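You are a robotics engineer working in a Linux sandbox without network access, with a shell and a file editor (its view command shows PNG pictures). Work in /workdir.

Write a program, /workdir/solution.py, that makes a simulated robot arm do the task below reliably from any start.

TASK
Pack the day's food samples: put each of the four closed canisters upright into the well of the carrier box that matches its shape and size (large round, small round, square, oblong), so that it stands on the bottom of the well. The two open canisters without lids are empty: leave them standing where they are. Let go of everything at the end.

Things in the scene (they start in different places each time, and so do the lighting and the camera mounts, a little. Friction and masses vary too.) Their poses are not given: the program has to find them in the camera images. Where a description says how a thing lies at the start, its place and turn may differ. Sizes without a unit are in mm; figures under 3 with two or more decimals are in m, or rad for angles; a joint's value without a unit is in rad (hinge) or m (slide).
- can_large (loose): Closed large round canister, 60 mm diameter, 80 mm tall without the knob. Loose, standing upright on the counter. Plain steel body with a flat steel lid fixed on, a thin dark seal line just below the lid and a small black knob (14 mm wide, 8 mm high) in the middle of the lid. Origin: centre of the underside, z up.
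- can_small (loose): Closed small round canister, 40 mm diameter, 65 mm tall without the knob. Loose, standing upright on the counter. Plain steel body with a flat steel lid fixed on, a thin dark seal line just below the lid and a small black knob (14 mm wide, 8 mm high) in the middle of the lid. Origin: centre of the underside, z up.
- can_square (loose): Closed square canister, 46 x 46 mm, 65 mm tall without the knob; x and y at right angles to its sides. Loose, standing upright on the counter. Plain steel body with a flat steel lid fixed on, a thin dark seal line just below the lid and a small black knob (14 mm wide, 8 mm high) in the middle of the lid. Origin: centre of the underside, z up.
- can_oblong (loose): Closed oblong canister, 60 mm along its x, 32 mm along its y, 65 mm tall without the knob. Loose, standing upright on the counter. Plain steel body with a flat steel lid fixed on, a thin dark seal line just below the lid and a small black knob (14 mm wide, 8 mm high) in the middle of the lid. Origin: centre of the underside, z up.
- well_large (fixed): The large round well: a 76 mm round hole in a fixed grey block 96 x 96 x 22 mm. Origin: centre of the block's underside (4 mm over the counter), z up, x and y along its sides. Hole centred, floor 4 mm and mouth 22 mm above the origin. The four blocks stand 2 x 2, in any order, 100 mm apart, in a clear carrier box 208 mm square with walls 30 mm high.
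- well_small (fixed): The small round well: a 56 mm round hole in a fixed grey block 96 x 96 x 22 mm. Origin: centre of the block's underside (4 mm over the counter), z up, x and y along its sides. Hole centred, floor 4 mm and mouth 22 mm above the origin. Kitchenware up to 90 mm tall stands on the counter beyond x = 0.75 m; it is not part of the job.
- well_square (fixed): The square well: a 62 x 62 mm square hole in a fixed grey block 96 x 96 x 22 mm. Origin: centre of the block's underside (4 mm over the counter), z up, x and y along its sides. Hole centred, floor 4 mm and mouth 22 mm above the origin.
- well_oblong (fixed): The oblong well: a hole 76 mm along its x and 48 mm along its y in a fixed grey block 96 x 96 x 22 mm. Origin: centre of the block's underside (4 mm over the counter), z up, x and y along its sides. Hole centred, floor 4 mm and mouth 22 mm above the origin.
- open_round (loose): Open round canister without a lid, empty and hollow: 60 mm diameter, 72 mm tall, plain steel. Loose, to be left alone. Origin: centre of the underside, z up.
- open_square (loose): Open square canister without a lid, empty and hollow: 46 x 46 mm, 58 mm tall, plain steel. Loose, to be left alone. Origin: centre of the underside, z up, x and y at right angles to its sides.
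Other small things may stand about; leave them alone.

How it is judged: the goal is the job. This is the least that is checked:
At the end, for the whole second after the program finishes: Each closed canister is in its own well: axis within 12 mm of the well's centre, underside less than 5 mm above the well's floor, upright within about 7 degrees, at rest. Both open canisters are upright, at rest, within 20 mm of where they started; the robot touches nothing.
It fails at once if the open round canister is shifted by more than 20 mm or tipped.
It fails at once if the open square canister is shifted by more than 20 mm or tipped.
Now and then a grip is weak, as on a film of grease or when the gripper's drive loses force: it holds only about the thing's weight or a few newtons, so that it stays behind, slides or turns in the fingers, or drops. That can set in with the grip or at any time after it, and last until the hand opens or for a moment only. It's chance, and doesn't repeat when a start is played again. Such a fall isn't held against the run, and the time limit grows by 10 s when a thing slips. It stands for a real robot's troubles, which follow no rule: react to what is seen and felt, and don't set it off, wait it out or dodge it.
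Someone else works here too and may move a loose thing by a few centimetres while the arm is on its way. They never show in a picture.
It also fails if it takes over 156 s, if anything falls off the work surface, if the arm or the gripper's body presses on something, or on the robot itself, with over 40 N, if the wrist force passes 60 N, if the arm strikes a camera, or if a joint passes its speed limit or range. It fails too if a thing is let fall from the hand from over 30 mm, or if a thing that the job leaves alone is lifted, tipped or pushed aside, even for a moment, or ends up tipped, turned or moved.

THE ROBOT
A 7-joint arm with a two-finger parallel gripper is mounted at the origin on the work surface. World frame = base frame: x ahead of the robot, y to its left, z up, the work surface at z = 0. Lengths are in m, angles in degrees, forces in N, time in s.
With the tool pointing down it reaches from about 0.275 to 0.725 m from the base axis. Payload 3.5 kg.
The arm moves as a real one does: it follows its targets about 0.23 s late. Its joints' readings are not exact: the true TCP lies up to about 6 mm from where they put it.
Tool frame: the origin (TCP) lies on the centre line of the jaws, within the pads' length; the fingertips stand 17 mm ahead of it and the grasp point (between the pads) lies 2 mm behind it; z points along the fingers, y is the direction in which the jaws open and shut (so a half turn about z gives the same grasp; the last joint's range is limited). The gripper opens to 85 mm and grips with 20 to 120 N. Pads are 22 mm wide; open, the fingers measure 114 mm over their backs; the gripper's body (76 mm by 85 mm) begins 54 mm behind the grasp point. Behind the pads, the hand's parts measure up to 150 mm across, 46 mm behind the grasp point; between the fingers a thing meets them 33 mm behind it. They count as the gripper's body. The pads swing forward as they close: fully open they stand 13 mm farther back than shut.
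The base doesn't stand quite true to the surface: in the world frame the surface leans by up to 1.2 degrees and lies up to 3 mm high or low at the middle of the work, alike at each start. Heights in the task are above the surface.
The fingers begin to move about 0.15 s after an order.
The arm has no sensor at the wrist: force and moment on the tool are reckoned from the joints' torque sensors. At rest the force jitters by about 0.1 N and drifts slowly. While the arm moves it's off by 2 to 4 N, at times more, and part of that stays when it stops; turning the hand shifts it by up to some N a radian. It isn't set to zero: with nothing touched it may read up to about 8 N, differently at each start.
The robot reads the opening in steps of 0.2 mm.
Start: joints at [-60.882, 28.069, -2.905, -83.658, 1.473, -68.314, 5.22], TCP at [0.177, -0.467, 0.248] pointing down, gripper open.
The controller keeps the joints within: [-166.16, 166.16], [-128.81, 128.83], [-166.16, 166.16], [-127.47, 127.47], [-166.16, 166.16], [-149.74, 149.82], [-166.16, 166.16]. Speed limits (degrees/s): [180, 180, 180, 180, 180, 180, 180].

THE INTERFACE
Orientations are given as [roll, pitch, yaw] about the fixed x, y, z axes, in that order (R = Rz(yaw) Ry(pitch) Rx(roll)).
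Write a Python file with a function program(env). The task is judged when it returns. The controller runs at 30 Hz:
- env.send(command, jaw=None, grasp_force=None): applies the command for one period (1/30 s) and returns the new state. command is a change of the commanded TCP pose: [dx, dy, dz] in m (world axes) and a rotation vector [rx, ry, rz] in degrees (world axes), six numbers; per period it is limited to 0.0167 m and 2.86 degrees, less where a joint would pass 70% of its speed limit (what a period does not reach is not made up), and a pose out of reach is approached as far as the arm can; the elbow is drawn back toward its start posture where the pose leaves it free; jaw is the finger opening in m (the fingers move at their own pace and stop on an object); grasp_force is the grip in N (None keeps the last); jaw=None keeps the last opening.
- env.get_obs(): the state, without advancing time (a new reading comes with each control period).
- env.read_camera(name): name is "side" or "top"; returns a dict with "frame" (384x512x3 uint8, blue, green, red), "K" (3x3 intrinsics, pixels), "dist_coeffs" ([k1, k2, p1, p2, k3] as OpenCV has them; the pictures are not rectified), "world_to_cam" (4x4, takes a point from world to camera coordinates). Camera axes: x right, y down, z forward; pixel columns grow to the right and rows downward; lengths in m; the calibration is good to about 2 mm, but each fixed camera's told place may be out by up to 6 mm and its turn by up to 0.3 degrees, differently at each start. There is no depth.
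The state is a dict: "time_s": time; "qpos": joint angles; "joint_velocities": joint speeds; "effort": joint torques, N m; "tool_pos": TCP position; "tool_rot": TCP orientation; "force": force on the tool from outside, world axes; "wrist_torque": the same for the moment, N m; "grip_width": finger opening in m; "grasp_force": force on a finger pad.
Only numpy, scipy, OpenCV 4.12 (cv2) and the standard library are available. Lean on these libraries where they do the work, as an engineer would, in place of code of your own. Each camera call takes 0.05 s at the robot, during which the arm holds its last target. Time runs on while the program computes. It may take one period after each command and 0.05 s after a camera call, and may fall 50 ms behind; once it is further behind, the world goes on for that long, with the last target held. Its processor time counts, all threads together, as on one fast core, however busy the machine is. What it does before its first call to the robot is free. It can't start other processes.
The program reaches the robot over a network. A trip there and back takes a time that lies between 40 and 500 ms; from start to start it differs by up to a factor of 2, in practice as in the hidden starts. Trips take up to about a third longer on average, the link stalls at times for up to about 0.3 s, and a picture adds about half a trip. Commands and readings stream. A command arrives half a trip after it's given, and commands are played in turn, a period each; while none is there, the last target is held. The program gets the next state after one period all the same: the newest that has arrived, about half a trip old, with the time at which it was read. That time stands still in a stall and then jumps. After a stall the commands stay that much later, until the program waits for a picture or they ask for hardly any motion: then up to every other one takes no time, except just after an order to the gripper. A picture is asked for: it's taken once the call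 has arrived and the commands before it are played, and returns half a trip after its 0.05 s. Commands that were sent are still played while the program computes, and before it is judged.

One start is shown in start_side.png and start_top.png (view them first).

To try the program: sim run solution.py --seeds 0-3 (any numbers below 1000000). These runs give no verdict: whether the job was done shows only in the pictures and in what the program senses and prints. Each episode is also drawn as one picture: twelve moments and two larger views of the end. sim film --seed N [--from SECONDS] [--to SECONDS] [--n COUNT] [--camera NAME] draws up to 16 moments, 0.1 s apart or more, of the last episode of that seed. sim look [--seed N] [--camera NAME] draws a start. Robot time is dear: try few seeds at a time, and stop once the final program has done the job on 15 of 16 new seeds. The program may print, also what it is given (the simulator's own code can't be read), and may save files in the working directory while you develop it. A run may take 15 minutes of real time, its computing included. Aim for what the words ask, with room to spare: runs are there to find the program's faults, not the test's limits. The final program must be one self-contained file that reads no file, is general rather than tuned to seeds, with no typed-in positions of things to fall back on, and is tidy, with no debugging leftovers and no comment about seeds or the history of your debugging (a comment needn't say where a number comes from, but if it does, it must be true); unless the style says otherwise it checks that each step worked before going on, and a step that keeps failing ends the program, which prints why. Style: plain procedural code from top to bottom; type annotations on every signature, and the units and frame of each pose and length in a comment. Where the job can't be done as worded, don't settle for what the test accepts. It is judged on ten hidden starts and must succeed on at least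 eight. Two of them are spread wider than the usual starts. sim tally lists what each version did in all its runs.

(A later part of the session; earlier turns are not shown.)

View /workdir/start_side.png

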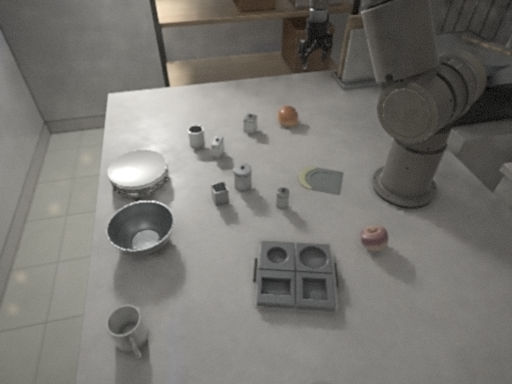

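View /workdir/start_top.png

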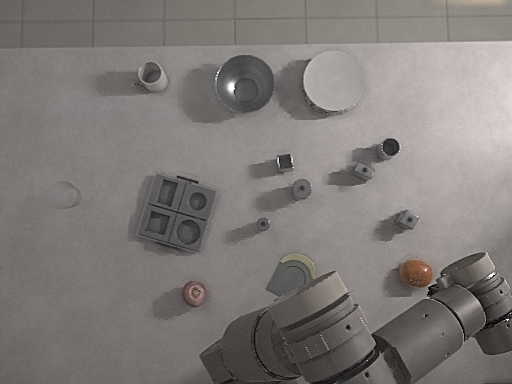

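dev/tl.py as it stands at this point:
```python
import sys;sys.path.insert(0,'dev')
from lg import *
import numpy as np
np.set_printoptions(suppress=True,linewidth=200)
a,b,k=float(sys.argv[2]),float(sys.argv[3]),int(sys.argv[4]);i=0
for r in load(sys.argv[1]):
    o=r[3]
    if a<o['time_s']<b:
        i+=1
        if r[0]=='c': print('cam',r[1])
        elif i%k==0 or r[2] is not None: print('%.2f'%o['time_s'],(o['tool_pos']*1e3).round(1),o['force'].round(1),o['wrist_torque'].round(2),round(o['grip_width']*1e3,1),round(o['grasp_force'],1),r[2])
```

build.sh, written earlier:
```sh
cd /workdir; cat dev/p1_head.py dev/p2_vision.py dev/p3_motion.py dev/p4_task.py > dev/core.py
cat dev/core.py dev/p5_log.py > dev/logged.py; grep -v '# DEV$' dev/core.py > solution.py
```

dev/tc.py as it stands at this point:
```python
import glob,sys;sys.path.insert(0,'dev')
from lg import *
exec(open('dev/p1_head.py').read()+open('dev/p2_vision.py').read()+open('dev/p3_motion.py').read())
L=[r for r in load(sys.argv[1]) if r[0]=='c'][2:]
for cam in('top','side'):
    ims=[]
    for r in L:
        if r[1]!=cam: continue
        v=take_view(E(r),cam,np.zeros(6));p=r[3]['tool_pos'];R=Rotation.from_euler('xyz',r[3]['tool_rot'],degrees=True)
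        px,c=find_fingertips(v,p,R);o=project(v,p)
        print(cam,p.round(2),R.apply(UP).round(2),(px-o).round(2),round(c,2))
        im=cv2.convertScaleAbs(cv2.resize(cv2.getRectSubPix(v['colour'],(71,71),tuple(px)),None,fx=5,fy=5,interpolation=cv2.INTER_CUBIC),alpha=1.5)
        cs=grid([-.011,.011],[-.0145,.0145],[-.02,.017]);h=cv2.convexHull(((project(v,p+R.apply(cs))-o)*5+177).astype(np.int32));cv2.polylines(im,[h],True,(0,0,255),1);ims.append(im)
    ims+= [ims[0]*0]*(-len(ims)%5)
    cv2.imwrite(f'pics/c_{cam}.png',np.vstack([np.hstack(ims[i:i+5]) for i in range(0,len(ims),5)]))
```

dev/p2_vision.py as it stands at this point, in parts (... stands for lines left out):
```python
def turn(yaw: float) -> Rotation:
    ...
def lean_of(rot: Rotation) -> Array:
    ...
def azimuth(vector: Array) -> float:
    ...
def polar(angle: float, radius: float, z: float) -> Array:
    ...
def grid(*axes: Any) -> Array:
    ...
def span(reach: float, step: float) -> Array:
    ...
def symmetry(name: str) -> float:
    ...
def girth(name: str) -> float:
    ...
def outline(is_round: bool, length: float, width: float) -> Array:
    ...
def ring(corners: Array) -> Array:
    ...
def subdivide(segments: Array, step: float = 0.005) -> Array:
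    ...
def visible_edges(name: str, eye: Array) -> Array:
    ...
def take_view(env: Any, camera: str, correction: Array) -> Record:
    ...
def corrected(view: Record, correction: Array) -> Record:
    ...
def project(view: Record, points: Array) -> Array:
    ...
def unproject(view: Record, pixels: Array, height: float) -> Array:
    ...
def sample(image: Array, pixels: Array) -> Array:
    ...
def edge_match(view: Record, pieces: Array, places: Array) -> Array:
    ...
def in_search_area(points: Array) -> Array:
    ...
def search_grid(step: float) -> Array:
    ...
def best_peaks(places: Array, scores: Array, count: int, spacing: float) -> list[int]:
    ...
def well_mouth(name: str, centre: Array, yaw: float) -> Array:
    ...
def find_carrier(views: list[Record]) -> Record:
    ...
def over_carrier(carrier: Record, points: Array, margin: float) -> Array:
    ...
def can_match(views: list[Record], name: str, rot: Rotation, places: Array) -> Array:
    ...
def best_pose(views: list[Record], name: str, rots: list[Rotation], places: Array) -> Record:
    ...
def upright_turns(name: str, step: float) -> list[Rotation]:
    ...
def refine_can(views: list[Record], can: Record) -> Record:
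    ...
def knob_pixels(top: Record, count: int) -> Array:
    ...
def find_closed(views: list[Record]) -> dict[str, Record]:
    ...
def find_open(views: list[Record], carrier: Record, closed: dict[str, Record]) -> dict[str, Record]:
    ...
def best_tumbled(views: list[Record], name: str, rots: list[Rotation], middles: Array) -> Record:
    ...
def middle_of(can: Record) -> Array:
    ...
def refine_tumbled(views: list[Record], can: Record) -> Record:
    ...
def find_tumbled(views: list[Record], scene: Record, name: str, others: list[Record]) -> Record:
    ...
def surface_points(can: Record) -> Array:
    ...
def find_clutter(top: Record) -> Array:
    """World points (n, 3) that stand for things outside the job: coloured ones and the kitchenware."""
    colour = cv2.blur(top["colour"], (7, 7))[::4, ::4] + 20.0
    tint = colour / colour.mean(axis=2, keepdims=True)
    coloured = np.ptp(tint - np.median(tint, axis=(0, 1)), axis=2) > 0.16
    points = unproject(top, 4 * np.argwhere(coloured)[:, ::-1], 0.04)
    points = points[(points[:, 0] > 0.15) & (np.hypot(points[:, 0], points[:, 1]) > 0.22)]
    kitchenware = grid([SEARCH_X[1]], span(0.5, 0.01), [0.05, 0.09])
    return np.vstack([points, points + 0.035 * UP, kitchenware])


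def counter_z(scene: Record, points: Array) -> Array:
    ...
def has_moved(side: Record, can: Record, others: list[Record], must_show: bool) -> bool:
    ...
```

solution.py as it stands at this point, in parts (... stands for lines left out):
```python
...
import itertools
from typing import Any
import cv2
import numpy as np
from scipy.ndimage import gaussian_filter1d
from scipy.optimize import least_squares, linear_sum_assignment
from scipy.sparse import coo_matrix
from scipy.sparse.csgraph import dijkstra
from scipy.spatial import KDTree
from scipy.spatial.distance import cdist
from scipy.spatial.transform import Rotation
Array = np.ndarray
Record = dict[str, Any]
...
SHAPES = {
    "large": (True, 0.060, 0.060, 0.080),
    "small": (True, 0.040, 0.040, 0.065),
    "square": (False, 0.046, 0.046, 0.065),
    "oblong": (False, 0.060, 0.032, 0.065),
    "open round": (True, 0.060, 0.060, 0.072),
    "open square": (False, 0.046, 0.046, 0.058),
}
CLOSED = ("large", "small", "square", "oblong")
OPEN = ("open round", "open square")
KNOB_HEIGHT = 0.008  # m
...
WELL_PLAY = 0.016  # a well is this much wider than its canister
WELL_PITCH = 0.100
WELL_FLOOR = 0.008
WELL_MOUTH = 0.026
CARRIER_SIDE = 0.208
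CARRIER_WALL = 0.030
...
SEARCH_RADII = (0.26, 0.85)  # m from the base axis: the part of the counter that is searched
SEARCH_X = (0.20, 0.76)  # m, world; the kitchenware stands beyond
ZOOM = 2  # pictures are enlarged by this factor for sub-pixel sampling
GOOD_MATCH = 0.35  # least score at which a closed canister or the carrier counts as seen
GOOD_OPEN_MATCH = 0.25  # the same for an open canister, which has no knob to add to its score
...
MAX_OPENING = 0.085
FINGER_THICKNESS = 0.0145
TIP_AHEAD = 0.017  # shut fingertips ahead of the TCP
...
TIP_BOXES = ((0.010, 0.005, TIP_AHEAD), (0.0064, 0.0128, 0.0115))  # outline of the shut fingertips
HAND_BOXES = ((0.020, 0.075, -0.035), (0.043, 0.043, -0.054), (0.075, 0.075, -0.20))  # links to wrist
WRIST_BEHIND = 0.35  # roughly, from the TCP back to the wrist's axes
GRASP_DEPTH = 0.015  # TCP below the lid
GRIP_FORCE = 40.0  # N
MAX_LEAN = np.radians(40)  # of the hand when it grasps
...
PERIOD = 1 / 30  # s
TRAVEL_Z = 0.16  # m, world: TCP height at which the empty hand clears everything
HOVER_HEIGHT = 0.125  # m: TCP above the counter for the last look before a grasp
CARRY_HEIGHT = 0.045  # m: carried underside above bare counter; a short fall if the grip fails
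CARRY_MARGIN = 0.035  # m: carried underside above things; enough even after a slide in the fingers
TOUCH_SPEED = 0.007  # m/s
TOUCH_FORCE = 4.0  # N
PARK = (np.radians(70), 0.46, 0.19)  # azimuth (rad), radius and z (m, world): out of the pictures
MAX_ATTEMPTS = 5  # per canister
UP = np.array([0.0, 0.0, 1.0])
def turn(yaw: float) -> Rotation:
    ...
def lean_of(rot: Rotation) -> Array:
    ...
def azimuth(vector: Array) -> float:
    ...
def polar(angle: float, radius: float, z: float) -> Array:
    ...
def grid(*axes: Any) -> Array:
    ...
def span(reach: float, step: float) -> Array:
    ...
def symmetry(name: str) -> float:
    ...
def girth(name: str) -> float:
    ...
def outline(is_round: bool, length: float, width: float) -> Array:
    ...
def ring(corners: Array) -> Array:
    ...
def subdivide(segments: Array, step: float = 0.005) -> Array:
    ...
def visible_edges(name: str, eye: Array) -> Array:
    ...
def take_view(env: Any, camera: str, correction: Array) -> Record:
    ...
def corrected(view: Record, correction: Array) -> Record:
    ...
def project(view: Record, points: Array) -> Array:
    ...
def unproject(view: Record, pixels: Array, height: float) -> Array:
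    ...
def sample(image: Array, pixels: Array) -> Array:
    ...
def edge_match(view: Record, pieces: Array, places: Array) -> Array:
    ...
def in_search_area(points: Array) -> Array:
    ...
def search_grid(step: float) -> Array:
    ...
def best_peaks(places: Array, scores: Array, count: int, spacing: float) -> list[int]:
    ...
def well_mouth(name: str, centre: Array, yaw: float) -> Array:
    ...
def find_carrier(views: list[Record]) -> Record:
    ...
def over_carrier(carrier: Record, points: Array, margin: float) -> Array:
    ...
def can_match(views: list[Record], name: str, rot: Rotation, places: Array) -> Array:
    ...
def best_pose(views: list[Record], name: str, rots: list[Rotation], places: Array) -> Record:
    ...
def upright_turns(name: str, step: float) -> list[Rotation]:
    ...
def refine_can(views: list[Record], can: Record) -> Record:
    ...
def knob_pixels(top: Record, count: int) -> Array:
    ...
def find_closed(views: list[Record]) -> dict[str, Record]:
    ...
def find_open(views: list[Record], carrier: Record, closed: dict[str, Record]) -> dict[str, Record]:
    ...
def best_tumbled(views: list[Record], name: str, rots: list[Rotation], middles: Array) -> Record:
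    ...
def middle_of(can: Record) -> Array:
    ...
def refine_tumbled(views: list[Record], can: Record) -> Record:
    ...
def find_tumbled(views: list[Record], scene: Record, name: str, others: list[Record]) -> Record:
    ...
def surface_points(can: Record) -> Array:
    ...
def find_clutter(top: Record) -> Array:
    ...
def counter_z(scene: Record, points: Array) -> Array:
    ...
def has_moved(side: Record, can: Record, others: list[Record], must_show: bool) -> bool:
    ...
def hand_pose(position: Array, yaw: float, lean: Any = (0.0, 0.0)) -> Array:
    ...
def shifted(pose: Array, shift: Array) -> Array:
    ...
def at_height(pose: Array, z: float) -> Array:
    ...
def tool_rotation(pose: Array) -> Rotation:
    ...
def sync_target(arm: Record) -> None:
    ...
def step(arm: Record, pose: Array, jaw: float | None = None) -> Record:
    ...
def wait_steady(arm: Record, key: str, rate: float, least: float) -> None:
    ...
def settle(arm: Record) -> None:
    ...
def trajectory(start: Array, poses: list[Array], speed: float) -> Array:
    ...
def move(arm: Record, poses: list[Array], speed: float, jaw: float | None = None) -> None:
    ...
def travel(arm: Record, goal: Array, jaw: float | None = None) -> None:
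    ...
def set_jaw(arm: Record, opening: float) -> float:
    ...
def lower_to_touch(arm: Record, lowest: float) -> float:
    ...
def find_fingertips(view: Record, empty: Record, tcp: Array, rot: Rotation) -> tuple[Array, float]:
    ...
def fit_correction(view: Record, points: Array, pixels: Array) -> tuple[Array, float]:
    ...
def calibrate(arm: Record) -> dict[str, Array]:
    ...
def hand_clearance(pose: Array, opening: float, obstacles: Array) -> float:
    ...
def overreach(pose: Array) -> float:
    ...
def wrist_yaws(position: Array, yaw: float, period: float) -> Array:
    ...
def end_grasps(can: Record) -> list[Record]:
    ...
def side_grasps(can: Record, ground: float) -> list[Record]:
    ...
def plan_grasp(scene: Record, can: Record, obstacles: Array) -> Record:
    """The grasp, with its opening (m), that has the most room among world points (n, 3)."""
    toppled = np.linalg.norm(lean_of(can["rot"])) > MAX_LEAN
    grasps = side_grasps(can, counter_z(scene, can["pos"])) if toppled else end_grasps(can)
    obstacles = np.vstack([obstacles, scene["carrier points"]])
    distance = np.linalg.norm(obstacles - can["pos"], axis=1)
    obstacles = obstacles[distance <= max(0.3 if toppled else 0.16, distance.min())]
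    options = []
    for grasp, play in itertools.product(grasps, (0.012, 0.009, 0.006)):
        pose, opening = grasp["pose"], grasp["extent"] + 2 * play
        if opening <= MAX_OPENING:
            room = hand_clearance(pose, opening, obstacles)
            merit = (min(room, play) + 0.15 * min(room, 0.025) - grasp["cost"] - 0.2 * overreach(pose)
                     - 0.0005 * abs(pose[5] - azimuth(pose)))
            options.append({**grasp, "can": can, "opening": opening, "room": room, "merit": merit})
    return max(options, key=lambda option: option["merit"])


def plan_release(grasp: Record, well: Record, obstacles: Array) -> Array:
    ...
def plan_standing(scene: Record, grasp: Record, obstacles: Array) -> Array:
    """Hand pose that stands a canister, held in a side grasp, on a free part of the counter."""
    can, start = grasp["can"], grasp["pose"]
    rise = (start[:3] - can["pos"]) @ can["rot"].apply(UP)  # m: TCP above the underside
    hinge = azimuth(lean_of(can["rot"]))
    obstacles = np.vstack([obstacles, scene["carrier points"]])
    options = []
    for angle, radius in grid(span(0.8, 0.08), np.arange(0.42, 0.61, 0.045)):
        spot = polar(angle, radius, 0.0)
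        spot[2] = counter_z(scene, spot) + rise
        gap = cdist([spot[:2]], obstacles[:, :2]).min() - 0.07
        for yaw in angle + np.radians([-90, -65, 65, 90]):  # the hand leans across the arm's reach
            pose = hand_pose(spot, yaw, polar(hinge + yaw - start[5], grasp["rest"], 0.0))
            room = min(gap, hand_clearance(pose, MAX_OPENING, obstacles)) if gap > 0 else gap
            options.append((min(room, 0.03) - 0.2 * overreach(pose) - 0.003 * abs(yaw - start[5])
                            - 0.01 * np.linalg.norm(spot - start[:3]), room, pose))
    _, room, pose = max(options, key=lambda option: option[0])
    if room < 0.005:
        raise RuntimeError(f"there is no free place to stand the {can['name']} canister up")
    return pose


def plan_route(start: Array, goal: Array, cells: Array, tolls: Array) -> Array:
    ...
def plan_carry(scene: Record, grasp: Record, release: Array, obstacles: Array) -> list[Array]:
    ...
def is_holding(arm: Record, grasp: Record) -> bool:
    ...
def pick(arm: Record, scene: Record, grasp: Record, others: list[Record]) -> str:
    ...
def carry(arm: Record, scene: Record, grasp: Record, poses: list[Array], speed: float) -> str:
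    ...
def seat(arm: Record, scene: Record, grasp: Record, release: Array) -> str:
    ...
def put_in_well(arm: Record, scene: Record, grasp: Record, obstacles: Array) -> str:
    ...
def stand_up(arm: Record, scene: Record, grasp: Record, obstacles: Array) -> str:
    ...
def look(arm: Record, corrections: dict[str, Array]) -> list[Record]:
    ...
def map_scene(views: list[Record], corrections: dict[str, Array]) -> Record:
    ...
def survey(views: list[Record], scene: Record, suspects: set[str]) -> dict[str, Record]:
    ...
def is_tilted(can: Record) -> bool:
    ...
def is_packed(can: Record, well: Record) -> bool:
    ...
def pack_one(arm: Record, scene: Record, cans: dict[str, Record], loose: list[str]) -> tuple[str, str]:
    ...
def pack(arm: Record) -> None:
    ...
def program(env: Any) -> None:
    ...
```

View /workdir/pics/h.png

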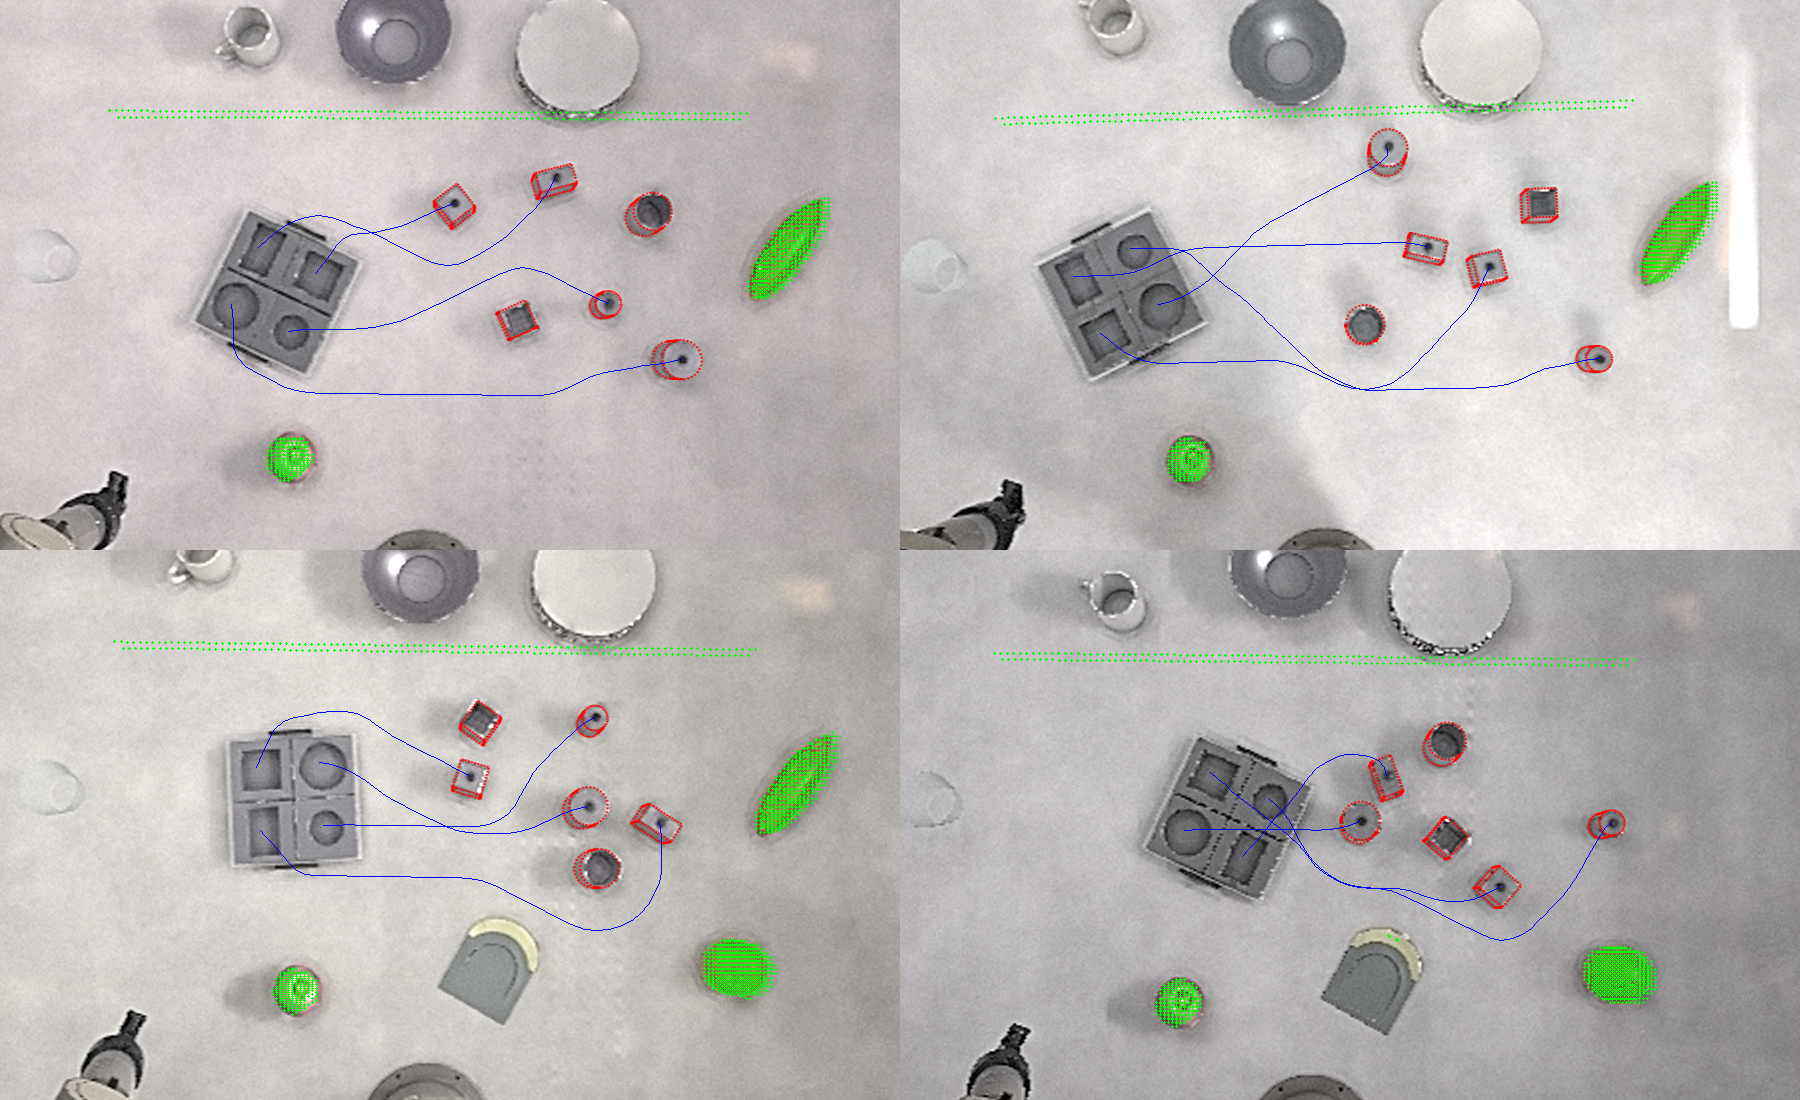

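```bash
cd /workdir; python3 - <<'E'
s=open('dev/p2_vision.py').read()
s=s.replace('''    points = unproject(top, 4 * np.argwhere(coloured)''','''    coloured = cv2.morphologyEx(coloured.astype(np.uint8), cv2.MORPH_OPEN, np.ones((4, 4)))
    points = unproject(top, 4 * np.argwhere(coloured)''')
open('dev/p2_vision.py','w').write(s)
E
sh dev/build.sh; rm data/r_*
cat > dev/sab_lay.py <<'E'

_done=set();_laid=set();_stand=stand_up;_packed=is_packed
def put_in_well(arm, scene, grasp, obstacles):
    name=grasp['can']['name'];p=grasp['pose'];rng=np.random.default_rng(int(p[0]*1e5))
    ob=np.vstack([obstacles,scene['carrier points']]);best=None
    for _ in range(400):
        s=polar(rng.uniform(-.7,.3),rng.uniform(.42,.62),0);yaw=azimuth(s)+rng.uniform(-1.7,1.7);sg=rng.choice([-1,1])
        s[2]=counter_z(scene,s)+.075
        q=hand_pose(s,yaw,polar(yaw+np.pi/2,sg*np.radians(50),0))
        r=min(cdist([s[:2]],ob[:,:2]).min()-.1,hand_clearance(at_height(q,.04),.085,ob),.02)-overreach(q)
        if best is None or r>best[0]:best=(r,q)
    q=best[1];t=carry(arm,scene,grasp,[at_height(p,.19)],.2) or carry(arm,scene,grasp,[at_height(q,.19)],.25)
    if t: return t
    _,l,w,h=SHAPES[name];z=counter_z(scene,q)+(h-.015)*.643+(l+w-grasp['across'])/2*.766
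    settle(arm);move(arm,[at_height(q,z+.008)],.15);settle(arm);lower_to_touch(arm,z-.008);set_jaw(arm,.085);_laid.add(name)
    return 'laid'
def stand_up(arm,scene,grasp,ob):
    t=_stand(arm,scene,grasp,ob)
    if not t:_done.add(grasp['can']['name'])
    return t
def is_packed(can,well):
    if _laid-_done and can['name'] not in _laid: return True
    return (can['name'] in _done and not is_tilted(can)) or (len(_done)>=3 and can['name'] not in _laid)
E
cat > dev/sab_rim.py <<'E'

_n={};_seat=seat;_packed=is_packed
def seat(arm,scene,grasp,release):
    name=grasp['can']['name'];_n[name]=_n.get(name,0)+1;rng=np.random.default_rng(int(release[0]*1e5))
    if _n[name]>1:return _seat(arm,scene,grasp,release)
    d=polar(release[5]+rng.integers(4)*np.pi/2+rng.uniform(-.4,.4),1,0)
    if len(_n)==1:
        print('SAB offset');return _seat(arm,scene,grasp,shifted(release,.0115*d))
    print('SAB lean',d.round(2));q=shifted(release,.017*d+.024*UP);move(arm,[at_height(q,arm['pose'][2]),q],.1);settle(arm);lower_to_touch(arm,release[2]+.01);set_jaw(arm,.085);return 'on rim'
def is_packed(can,well):
    return _packed(can,well) or (len(_n)>=3 and can['name'] not in _n)
E
cat dev/core.py dev/sab_lay.py dev/p5_log.py > dev/lay.py; cat dev/core.py dev/sab_rim.py dev/p5_log.py > dev/rim.py
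(sim run dev/lay.py --seeds 5-6; sim run dev/rim.py --seeds 7-8) | grep -v 'route\|cal {\|tip '
```

```text
seed 5: ran (145.35 s, 6.67 s of it while the program computed)
  peaks (forces smoothed over 0.04 s; joint_speed as a share of its limit): {'wrist_N': 20.19, 'joint_speed': 0.7}
  printed:
    data/r_76383_8483
      carrier [0.468  0.3215 0.    ] 0.69 [-0.0115  0.0151]
      t 16.4 large [566, -24, -7] 0.68 small [430, -151, -4] 0.68 square [610, -267, -12] 0.66 oblong [542, -202, -11] 0.55 open round [430, -379, -10] 0.57 open square [711, -380, -12] 0.53
      plan large 0.084 0.081 [0. 0. 0.]
      moved? large 0.42 0.36
      grip 0.0591 45.5
    large canister: laid
      tumbled large [405.  71.  32.] [64. 65. -0.] 0.55 vs 0.24
      t 35.4 small [430, -153, -7] 0.69 square [611, -266, -12] 0.66 oblong [542, -202, -11] 0.54 large [405, 71, 32] 0.55 open round [430, -379, -10] 0.57 open square [711, -379, -10] 0.53
      plan large 0.084 0.068 [ 28.  28. -45.]
      moved? large 0.39 0.4
      grip 0.0579 46.7
      stand [ 0.464  0.037  0.057 -0.771 -0.438 -1.054]
      touch 5.5
    large canister: stood up
      tumbled large [483.  48.  -3.] [14. -9.  0.] 0.58 vs 0.74
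      t 56.0 large [470, 27, -4] 0.74 small [430, -153, -7] 0.68 square [611, -266, -12] 0.66 oblong [541, -201, -10] 0.53 open round [431, -379, -10] 0.57 open square [712, -380, -12] 0.53
      plan small 0.064 0.065 [  0.   0. -20.]
      moved? small 0.33 0.33
      moved? oblong 0.53 0.24
      grip 0.039 42.0
    small canister: laid
      tumbled small [ 309. -287.   19.] [-74.  63.   0.] 0.74 vs 0.42
      t 77.9 large [470, 27, -4] 0.72 small [309, -287, 19] 0.74 square [610, -266, -12] 0.67 oblong [542, -201, -10] 0.54 open round [431, -379, -10] 0.57 open square [711, -380, -12] 0.53
      plan small 0.064 0.06 [-31.  26.  50.]
      moved? small 0.64 0.48
      grip 0.0388 43.6
      stand [ 0.356 -0.223  0.039  0.539 -0.833  0.574]
      touch 7.4
    small canister: stood up
      tumbled small [ 363. -212.   -5.] [ 3. -1.  0.] 0.67 vs 0.67
      t 102.2 large [470, 27, -4] 0.71 small [362, -217, -7] 0.67 square [610, -267, -12] 0.67 oblong [542, -202, -11] 0.54 open round [430, -379, -10] 0.57 open square [711, -380, -12] 0.53
      plan square 0.07 0.044 [  0.   0. -30.]
      moved? square 0.64 0.41
      moved? oblong 0.5 0.25
      grip 0.0456 43.2
    square canister: laid
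      tumbled square [621.   3.  17.] [-90.  -1.   0.] 0.64 vs 0.18
      t 123.6 large [470, 27, -4] 0.73 small [362, -215, -5] 0.67 oblong [541, -201, -10] 0.54 square [621, 3, 17] 0.64 open round [431, -378, -10] 0.57 open square [711, -380, -12] 0.53
      plan square 0.07 0.051 [-40.  -1.  91.]
      moved? square 0.43 0.27
      grip 0.0455 46.0
      stand [0.6   0.    0.04  0.869 0.    1.571]
      touch 5.5
    square canister: stood up
      tumbled square [601. -24.  -6.] [-18.   0.   0.] 0.54 vs 0.66
      t 144.0 large [470, 27, -4] 0.72 small [362, -216, -7] 0.67 square [601, -1, -8] 0.66 oblong [541, -201, -10] 0.54 open round [431, -378, -10] 0.56 open square [712, -380, -12] 0.54
      in wells {'large': [-58.0, -332.6, -12.0], 'small': [-68.4, -596.9, -15.0], 'square': [193.0, -284.9, -16.0], 'oblong': [35.4, -463.0, -17.5]}
    All four canisters are seen standing in their wells.
seed 6: stopped at 156.01 s: out of time (156.01 s, 6.24 s of it while the program computed)
  peaks (forces smoothed over 0.04 s; joint_speed as a share of its limit): {'wrist_N': 21.74, 'joint_speed': 0.7}
  printed:
    data/r_86892_8483
      carrier [ 0.567  0.14  -0.003] 0.65 [-0.0011  0.0106]
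      t 17.8 large [567, -71, -6] 0.73 small [702, -108, -6] 0.64 square [467, -297, -7] 0.58 oblong [558, -262, -10] 0.64 open round [460, -422, -6] 0.50 open square [469, -127, -5] 0.39
      plan large 0.084 0.052 [  0.   0. -10.]
      moved? large 0.49 0.37
      moved? small 0.67 0.39
      moved? open square 0.34 0.26
      grip 0.0589 45.3
    large canister: laid
      tumbled large [ 286. -252.   28.] [24. 88. -0.] 0.58 vs 0.13
      t 38.7 small [702, -108, -6] 0.65 square [467, -297, -7] 0.58 oblong [558, -262, -10] 0.64 large [286, -252, 28] 0.58 open round [460, -422, -6] 0.50 open square [468, -126, -3] 0.40
      plan large 0.084 0.026 [  8.  31. -15.]
      moved? large 0.42 0.31
      grip 0.0583 45.5
      stand [ 0.316 -0.277  0.054  0.42  -0.954  0.414]
      touch 7.8
    large canister: stood up
      tumbled large [ 316. -296.   -2.] [-17.   6.   0.] 0.54 vs 0.66
      t 64.1 large [325, -271, -6] 0.66 small [702, -108, -6] 0.64 square [467, -297, -7] 0.58 oblong [557, -262, -9] 0.64 open round [460, -423, -6] 0.51 open square [468, -129, -6] 0.39
      plan small 0.064 0.017 [0. 0. 0.]
      moved? small 0.29 0.3
      grip 0.0388 41.1
    small canister: laid
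      tumbled small [606. -68.  15.] [ 87. -15.   0.] 0.44 vs 0.19
      t 86.7 large [325, -271, -6] 0.66 square [467, -297, -7] 0.57 oblong [558, -262, -10] 0.65 small [606, -68, 15] 0.44 open round [460, -422, -6] 0.50 open square [468, -126, -3] 0.39
      plan small 0.064 0.027 [  39.   -7. -100.]
      moved? small 0.3 0.25
      grip 0.0387 42.0
      stand [ 0.592 -0.096  0.041 -0.839  0.135 -1.731]
      touch 1.2
    small canister: stood up
      tumbled small [ 595. -102.   -6.] [-3.  0.  0.] 0.67 vs 0.66
      t 111.2 large [325, -270, -4] 0.67 small [595, -99, -6] 0.66 square [467, -297, -7] 0.59 oblong [558, -262, -10] 0.64 open round [460, -422, -6] 0.50 open square [469, -127, -5] 0.40
      plan square 0.07 0.023 [ 0.  0. -0.]
      moved? square 0.41 0.31
      moved? large 0.75 0.63
      moved? oblong 0.6 0.36
      moved? open round 0.31 0.19
      grip 0.0456 43.3
    square canister: laid
      tumbled square [ 460. -271.   22.] [ 67. -52.   0.] 0.52 vs 0.21
      t 135.2 large [325, -271, -6] 0.65 small [595, -99, -6] 0.66 oblong [558, -262, -10] 0.63 square [460, -271, 22] 0.52 open round [460, -422, -8] 0.53 open square [468, -126, -3] 0.40
      plan square 0.07 0.002 [ 25. -20.  52.]
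      moved? square 0.36 0.27
      moved? large 0.79 0.64
      moved? oblong 0.6 0.35
      moved? open square 0.39 0.27
      grip 0.0456 43.1
      stand [ 0.356  0.223  0.044 -0.923 -0.115  1.694]
      touch 1.4
    square canister: stood up
seed 5 drawn, picture: /workdir/pics/film_31_5.png
seed 6 drawn, picture: /workdir/pics/film_31_6.png
2 run
seed 7: ran (131.52 s, 5.95 s of it while the program computed)
  peaks (forces smoothed over 0.04 s; joint_speed as a share of its limit): {'wrist_N': 20.22, 'joint_speed': 0.69}
  printed:
    data/r_91924_8843
      carrier [ 0.572   0.1605 -0.001 ] 0.67 [-0.0046  0.0092]
      t 17.8 large [554, -224, -7] 0.72 small [365, -285, -4] 0.64 square [441, -111, -2] 0.65 oblong [642, -281, -6] 0.60 open round [635, -101, -9] 0.55 open square [577, -355, -12] 0.37
      plan square 0.07 0.076 [  0.   0. -10.]
      moved? square 0.38 0.3
      grip 0.0455 42.3
    SAB offset
      touch 19.3 0.0
      touch 20.0 0.0
      touch 20.9 0.0
      touch 21.3 0.0
      touch 3.3 0.0
    square canister: set down in its well
      t 50.2 large [554, -224, -7] 0.72 small [364, -285, -6] 0.64 square [633, 201, 6] 0.63 oblong [642, -280, -6] 0.61 open round [635, -101, -9] 0.54 open square [577, -354, -12] 0.37
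      plan large 0.084 0.05 [  0.   0. -20.]
      moved? large 0.42 0.33
      moved? oblong 0.68 0.37
      moved? open round 0.56 0.42
      moved? open square 0.2 0.19
      grip 0.0586 46.3
    SAB lean [0.08 1.   0.  ]
    large canister: on rim
      tumbled large [517. 157.  35.] [ 72. -10.   0.] 0.59 vs 0.25
      t 68.9 small [364, -287, -7] 0.63 square [633, 201, 4] 0.65 oblong [641, -280, -6] 0.59 large [517, 157, 35] 0.59 open round [636, -101, -9] 0.54 open square [575, -352, -12] 0.36
      plan large 0.084 0.014 [40. -5. 82.]
      moved? large 0.53 0.33
      moved? square 0.58 0.33
      grip 0.0584 45.7
      stand [ 0.508 -0.041  0.058 -0.569  0.046  1.491]
      touch -1.2
    large canister: stood up
      tumbled large [512. -29.  -4.] [13. -1.  0.] 0.63 vs 0.71
      t 88.6 large [509, -47, -4] 0.71 small [365, -285, -4] 0.62 square [633, 201, 4] 0.63 oblong [642, -280, -6] 0.60 open round [635, -102, -9] 0.55 open square [577, -354, -12] 0.36
      plan large 0.084 0.058 [  0.   0. -10.]
      moved? large 0.41 0.35
      moved? open round 0.54 0.41
      grip 0.0588 45.0
      touch 0.1 0.0
    large canister: set down in its well
      t 108.0 large [512, 127, 6] 0.74 small [364, -286, -6] 0.63 square [632, 201, 4] 0.64 oblong [641, -280, -6] 0.59 open round [635, -101, -9] 0.54 open square [575, -352, -12] 0.36
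      plan oblong 0.056 0.033 [0. 0. 0.]
      moved? oblong 0.5 0.38
      moved? open square 0.35 0.25
      grip 0.0315 40.7
    SAB lean [-0.04  1.    0.  ]
    oblong canister: on rim
      tumbled oblong [530. 222.  10.] [-8.  3.  0.] 0.75 vs 0.69
      t 130.1 large [512, 126, 6] 0.74 small [364, -286, -6] 0.64 square [632, 201, 6] 0.66 oblong [532, 230, 7] 0.69 open round [635, -101, -8] 0.55 open square [577, -354, -12] 0.38
      in wells {'large': [1.6, -0.1, -0.5], 'small': [-242.2, -385.2, -12.5], 'square': [-1.3, 6.5, -1.5], 'oblong': [-5.4, 7.4, -0.5]}
    All four canisters are seen standing in their wells.
seed 8: ran (78.41 s, 5.13 s of it while the program computed)
  peaks (forces smoothed over 0.04 s; joint_speed as a share of its limit): {'wrist_N': 18.54, 'joint_speed': 0.7}; upsets: ['can_large was moved 16 mm at 59.2 s']
  printed:
    data/r_27998_8843
      carrier [0.4565 0.332  0.003 ] 0.66 [-0.0037  0.0143]
      t 17.0 large [541, -318, -8] 0.63 small [658, -260, -7] 0.70 square [503, -80, -4] 0.60 oblong [496, -168, -3] 0.48 open round [486, -411, -2] 0.46 open square [430, -285, -9] 0.45
      plan square 0.07 0.035 [  0.   0. -70.]
      moved? square 0.51 0.2
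      moved? oblong 0.16 0.19
      grip 0.0458 42.6
    square canister: it slipped in the fingers
      tumbled square [ 433. -322.   22.] [-100.  -13.    0.] 0.39 vs 0.54
      t 31.5 large [542, -313, -4] 0.61 small [658, -258, -6] 0.63 square [503, -79, -4] 0.54 oblong [496, -168, -3] 0.47 open round [486, -411, -3] 0.45 open square [429, -284, -8] 0.41
      plan square 0.07 0.035 [  0.   0. -68.]
      moved? square 0.49 0.19
      moved? oblong 0.1 0.18
      grip 0.0455 43.0
    SAB offset
      touch 17.3 0.0
      touch -0.3 0.0
    square canister: set down in its well
      t 56.2 large [542, -313, -4] 0.61 small [658, -258, -6] 0.63 square [486, 393, 8] 0.55 oblong [496, -168, -3] 0.47 open round [486, -412, -8] 0.45 open square [429, -284, -8] 0.41
      plan oblong 0.056 0.057 [ 0.  0. 55.]
      moved? oblong 0.39 0.21
      moved? open square 0.18 0.19
      grip 0.0315 41.5
    SAB lean [ 0.11 -0.99  0.  ]
    oblong canister: on rim
      tumbled oblong [402. 344.  24.] [-63. -19.   0.] 0.64 vs 0.31
      t 77.0 large [550, -306, -8] 0.66 small [658, -258, -6] 0.62 square [486, 393, 8] 0.56 oblong [402, 344, 24] 0.64 open round [486, -411, -3] 0.47 open square [429, -284, -8] 0.39
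      plan oblong 0.084 -0.004 [-38. -11. 106.]
    Stopped: there is no room for the fingers round the oblong canister.
seed 7 drawn, picture: /workdir/pics/film_33_7.png
seed 8 drawn, picture: /workdir/pics/film_33_8.png
2 run
```

View /workdir/pics/film_31_6.png

View /workdir/pics/film_33_8.png

```bash
cd /workdir; sim tally | tail -3; python3 dev/tl.py data/r_27998_8843.pkl 22 29 4; python3 dev/tl.py data/r_27998_8843.pkl 58.5 62 6
```

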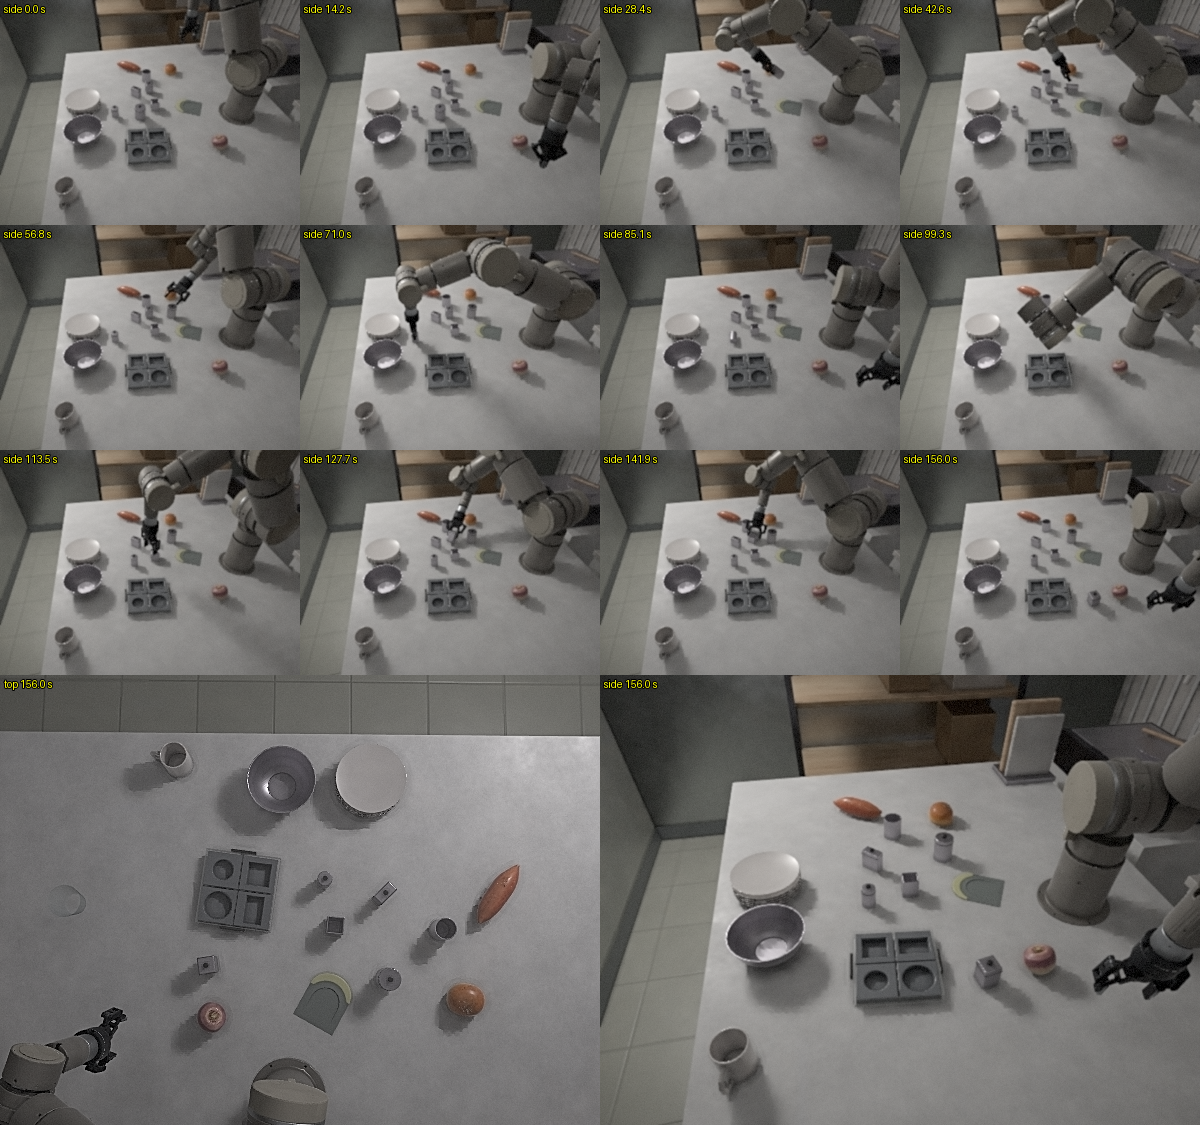

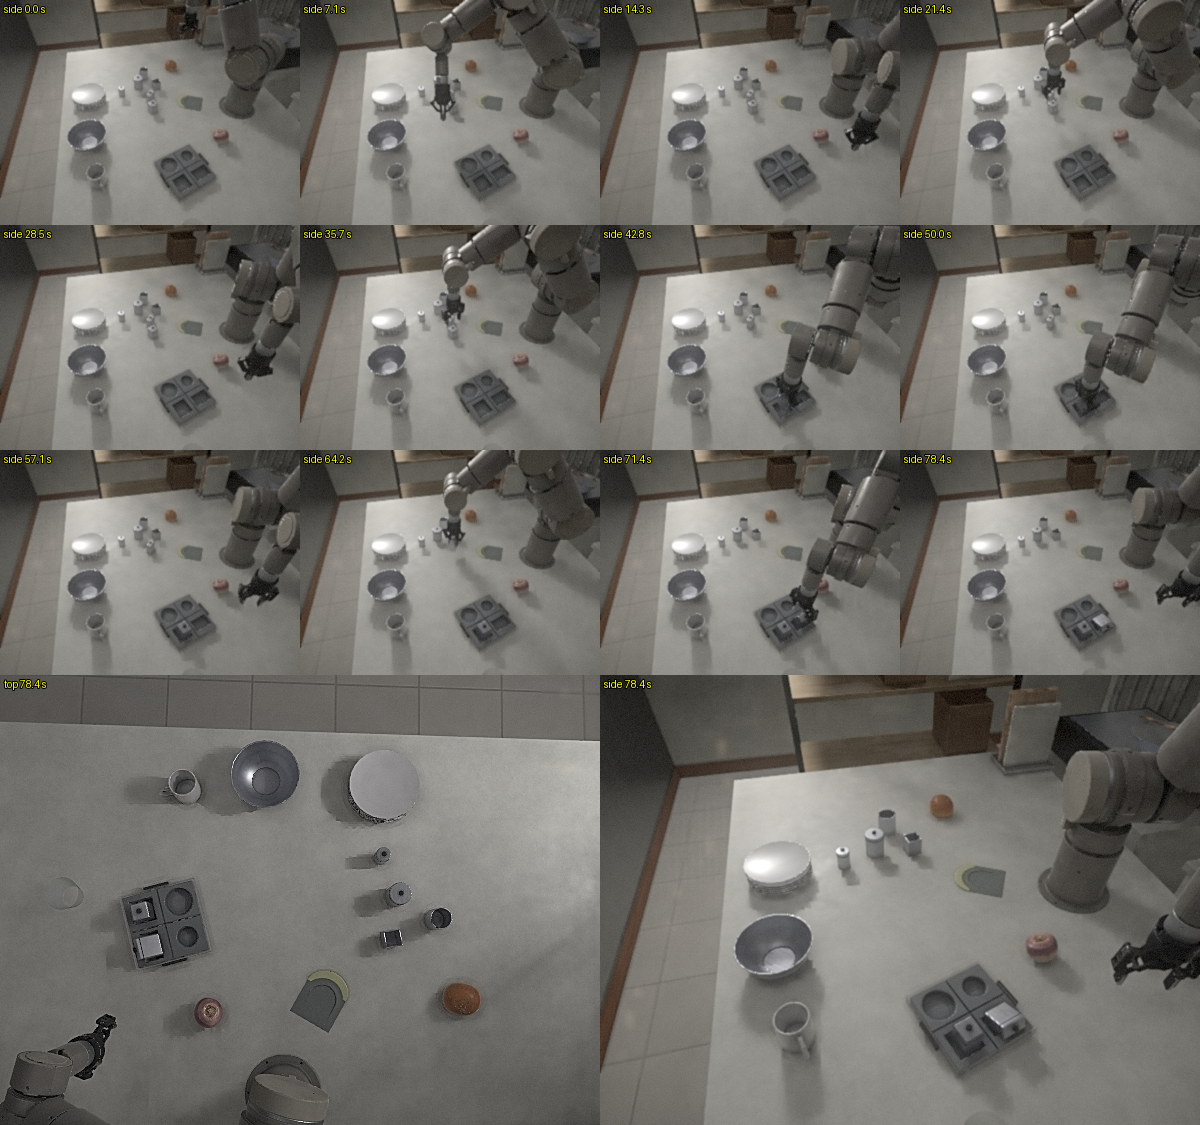

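```text
version 8, dev/lay.py: 2 runs, on seeds 5-6; peak wrist force 22 N, highest fall 0 mm, largest shift of a thing to be left alone 0 mm
version 9, dev/rim.py: 2 runs, on seeds 7-8; peak wrist force 20 N, highest fall 5 mm, largest shift of a thing to be left alone 0 mm
The program as it stands hasn't run.
22.13 [502.6 -80.5  70.3] [-2.1 -0.5  5.2] [ 0.49 -0.1   0.16] 70.1 0.0 None
22.27 [502.4 -80.5  59. ] [-1.4  0.9  4.5] [ 0.43 -0.1   0.14] 70.1 0.0 None
22.40 [502.2 -80.5  50.9] [0.4 0.8 3.2] [ 0.34 -0.08 -0.01] 70.1 0.0 None
22.53 [502.4 -80.5  47.6] [0.2 1.2 3.6] [ 0.36 -0.09  0.  ] 70.1 0.0 None
22.67 [502.4 -80.6  46.2] [0.2 0.6 4. ] [ 0.38 -0.07  0.01] 70.1 0.0 None
22.80 [501.8 -80.5  45. ] [-0.2  0.4  4.4] [ 0.42 -0.09  0.02] 70.1 0.0 None
22.93 [502.1 -80.6  45.3] [-0.3  0.1  4.8] [ 0.44 -0.11  0.02] 70.1 0.0 0.0
23.07 [502.3 -80.5  45.7] [-0.8  0.4  4.7] [ 0.43 -0.09  0.07] 70.1 0.0 None
23.20 [502.4 -80.3  45.7] [-1.   0.1  4.8] [ 0.4  -0.06  0.05] 70.1 0.0 None
23.33 [500.9 -80.4  45.4] [-0.7  0.4  2.8] [ 0.26 -0.03  0.02] 60.6 0.0 None
23.47 [503.  -80.9  46.8] [-0.3  0.2  2.1] [ 0.28 -0.2   0.12] 45.8 42.2 None
23.60 [502.9 -80.4  46.6] [-1.7 -0.3  3.8] [0.15 0.05 0.08] 45.8 42.5 None
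23.73 [503.7 -80.   46.7] [-1.9 -0.3  1.8] [ 0.28 -0.    0.14] 45.8 14.2 None
23.87 [503.8 -80.   47. ] [-1.2 -0.1  3.1] [ 0.27 -0.12  0.13] 45.8 10.2 None
24.00 [503.1 -80.   47.1] [-1.2 -0.6  2.3] [ 0.29 -0.08  0.08] 45.8 10.2 None
24.13 [502.9 -80.   49.8] [ 0.4 -0.6  1.9] [ 0.29 -0.11 -0.03] 45.8 9.2 None
24.27 [501.5 -80.   58.4] [-0.1  1.1  1.2] [ 0.21 -0.13  0.03] 45.8 6.8 None
24.40 [502.  -80.1  71.7] [-0.6 -0.   0.9] [0.16 0.02 0.03] 45.6 10.3 None
24.53 [503.4 -80.4  84.1] [0.3 0.5 4.1] [ 0.31 -0.09 -0.01] 37.2 0.0 None
24.67 [503.4 -80.2  90.1] [ 1.4 -0.4  3.3] [ 0.29 -0.26 -0.04] 15.9 0.3 None
24.80 [503.1 -79.8  91.7] [-0.1 -0.4  3.2] [ 0.27 -0.06 -0.02] 0.0 0.0 None
24.93 [504.1 -78.7  92.9] [ 0.6 -0.3  3.1] [ 0.27 -0.09 -0.06] 0.0 0.0 None
25.07 [502.9 -77.8  92.8] [0.9 0.1 3.4] [ 0.31 -0.07 -0.07] 0.0 0.0 None
25.20 [502.4 -77.6  92.8] [ 0.9 -0.   3.6] [ 0.31 -0.08 -0.09] 0.0 0.0 None
25.33 [502.2 -77.6  92.8] [1.  0.  3.7] [ 0.32 -0.08 -0.09] 0.0 0.0 None
25.47 [502.3 -77.7  92.8] [0.7 0.1 3.6] [ 0.31 -0.07 -0.06] 0.0 0.0 None
25.60 [502.4 -77.7  92.9] [ 0.7 -0.   3.5] [ 0.31 -0.08 -0.06] 0.0 0.0 None
25.73 [502.7 -77.7  93.7] [ 0.7 -0.1  2.9] [ 0.27 -0.11 -0.04] 0.0 0.0 None
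25.87 [500.1 -77.5  99.9] [0.3 0.1 1.2] [ 0.2  -0.01 -0.08] 0.0 0.0 None
26.00 [501.9 -77.7 116.3] [-1.2 -0.5  3.8] [ 0.33 -0.07  0.1 ] 0.0 0.0 None
26.13 [503.4 -78.  131.8] [-0.1  0.6  3.4] [ 0.22 -0.06  0.01] 0.0 0.0 None
26.27 [502.9 -77.6 137.9] [0.5 0.3 2.3] [ 0.19 -0.05 -0.01] 0.0 0.0 None
26.40 [502.  -77.4 139.9] [1.5 0.5 2.4] [ 0.23 -0.07 -0.11] 0.0 0.0 None
26.53 [501.5 -75.  145.4] [ 0.2 -1.2  2.6] [ 0.18 -0.04 -0.04] 0.0 0.0 None
26.67 [504.3 -57.4 155.4] [-0.6 -1.8  3.5] [ 0.18 -0.09  0.07] 0.0 0.0 None
26.80 [504.9 -23.6 162.1] [-0.5 -0.6  3.3] [ 0.27 -0.03  0.06] 0.0 0.0 None
26.93 [502.   16.2 165.4] [ 1.9 -2.8  2.6] [ 0.22  0.01 -0.14] 0.0 0.0 None
27.07 [495.4  57.5 167.7] [ 1.4 -2.2  3.5] [ 0.32  0.05 -0.05] 0.0 0.0 None
27.20 [485.7  98.6 169.8] [ 4.4 -1.6  2.9] [ 0.26  0.08 -0.3 ] 0.0 0.0 None
27.33 [472.8 138.6 171.8] [ 5.4 -0.8  3.9] [ 0.33  0.16 -0.36] 0.0 0.0 None
27.47 [456.5 177.3 173.8] [ 7.1 -0.6  3.3] [ 0.24  0.15 -0.43] 0.0 0.0 None
27.60 [437.1 214.1 175.7] [ 6.9 -1.3  2.6] [ 0.18  0.14 -0.31] 0.0 0.0 None
27.73 [414.8 249.  177.6] [ 7.5 -1.   3.3] [ 0.2   0.22 -0.28] 0.0 0.0 None
27.87 [389.7 281.7 179.6] [ 8.7 -0.3  4.8] [ 0.21  0.34 -0.28] 0.0 0.0 None
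28.00 [362.  311.9 181.5] [9.  0.6 3.9] [ 0.13  0.31 -0.26] 0.0 0.0 None
28.13 [332.1 339.4 183.4] [9.  2.5 3.1] [ 0.07  0.24 -0.3 ] 0.0 0.0 None
28.27 [300.1 364.2 185.3] [9.9 3.7 4.1] [ 0.03  0.35 -0.32] 0.0 0.0 None
28.40 [266.3 386.1 187.3] [10.3  4.2  3.2] [ 0.01  0.25 -0.2 ] 0.0 0.0 None
28.53 [231.1 404.9 189.2] [10.2  5.2  3.3] [-0.05  0.26 -0.14] 0.0 0.0 None
28.67 [197.2 420.1 191. ] [9.8 6.4 3.3] [-0.06  0.3  -0.07] 0.0 0.0 None
28.80 [173.  429.4 192.4] [8.7 5.  3.1] [-0.11  0.28  0.08] 0.0 0.0 None
28.93 [162.1 432.  192.5] [9.9 6.4 3.3] [-0.12  0.28  0.06] 0.0 0.0 None
58.68 [508.3 -76.4 162.4] [11.   4.3  3.7] [-0.11  0.25 -0.03] 55.9 0.0 None
58.88 [ 500.6 -140.   150.4] [9.6 4.6 3.3] [-0.18  0.3  -0.17] 55.9 0.0 None
59.08 [ 496.  -164.2  128.8] [9.8 5.2 2.8] [-0.15  0.31 -0.16] 55.9 0.0 None
59.28 [ 496.3 -166.5  122.6] [10.2  5.8  3.9] [-0.1   0.3  -0.19] 55.9 0.0 None
59.48 [ 496.2 -167.2  121.5] [10.6  5.4  4.1] [-0.11  0.33 -0.11] 55.9 0.0 None
59.68 [ 495.8 -168.   121. ] [9.9 5.  4.4] [-0.12  0.36 -0.11] 55.9 0.0 None
cam side
60.21 [ 495.4 -168.4  120.3] [9.8 4.8 4.9] [-0.13  0.4  -0.1 ] 55.9 0.0 None
60.41 [ 495.4 -168.4  120.2] [10.   4.7  4.9] [-0.12  0.4  -0.07] 55.9 0.0 None
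60.61 [ 495.8 -168.7  119.9] [9.6 4.7 4.6] [-0.12  0.36 -0.1 ] 55.9 0.0 None
60.81 [ 496.4 -168.9  112.6] [9.4 4.5 3.9] [-0.1   0.28 -0.09] 55.9 0.0 None
61.01 [ 495.6 -169.    95.6] [10.9  4.9  4.2] [-0.12  0.32 -0.06] 55.9 0.0 None
61.21 [ 495.6 -168.9   78. ] [9.4 5.2 3.2] [-0.08  0.25 -0.15] 55.9 0.0 None
61.41 [ 495.5 -168.7   60.7] [9.2 5.7 4.6] [-0.13  0.38 -0.19] 55.9 0.0 None
61.61 [ 495.3 -168.6   50.3] [9.3 5.2 3.1] [-0.09  0.27 -0.16] 55.9 0.0 None
61.81 [ 495.8 -168.7   48.2] [8.9 4.4 3.7] [-0.08  0.3  -0.08] 55.9 0.0 None
61.98 [ 495.8 -168.7   47.8] [8.7 4.5 3.4] [-0.08  0.27 -0.11] 55.9 0.0 0.0
```

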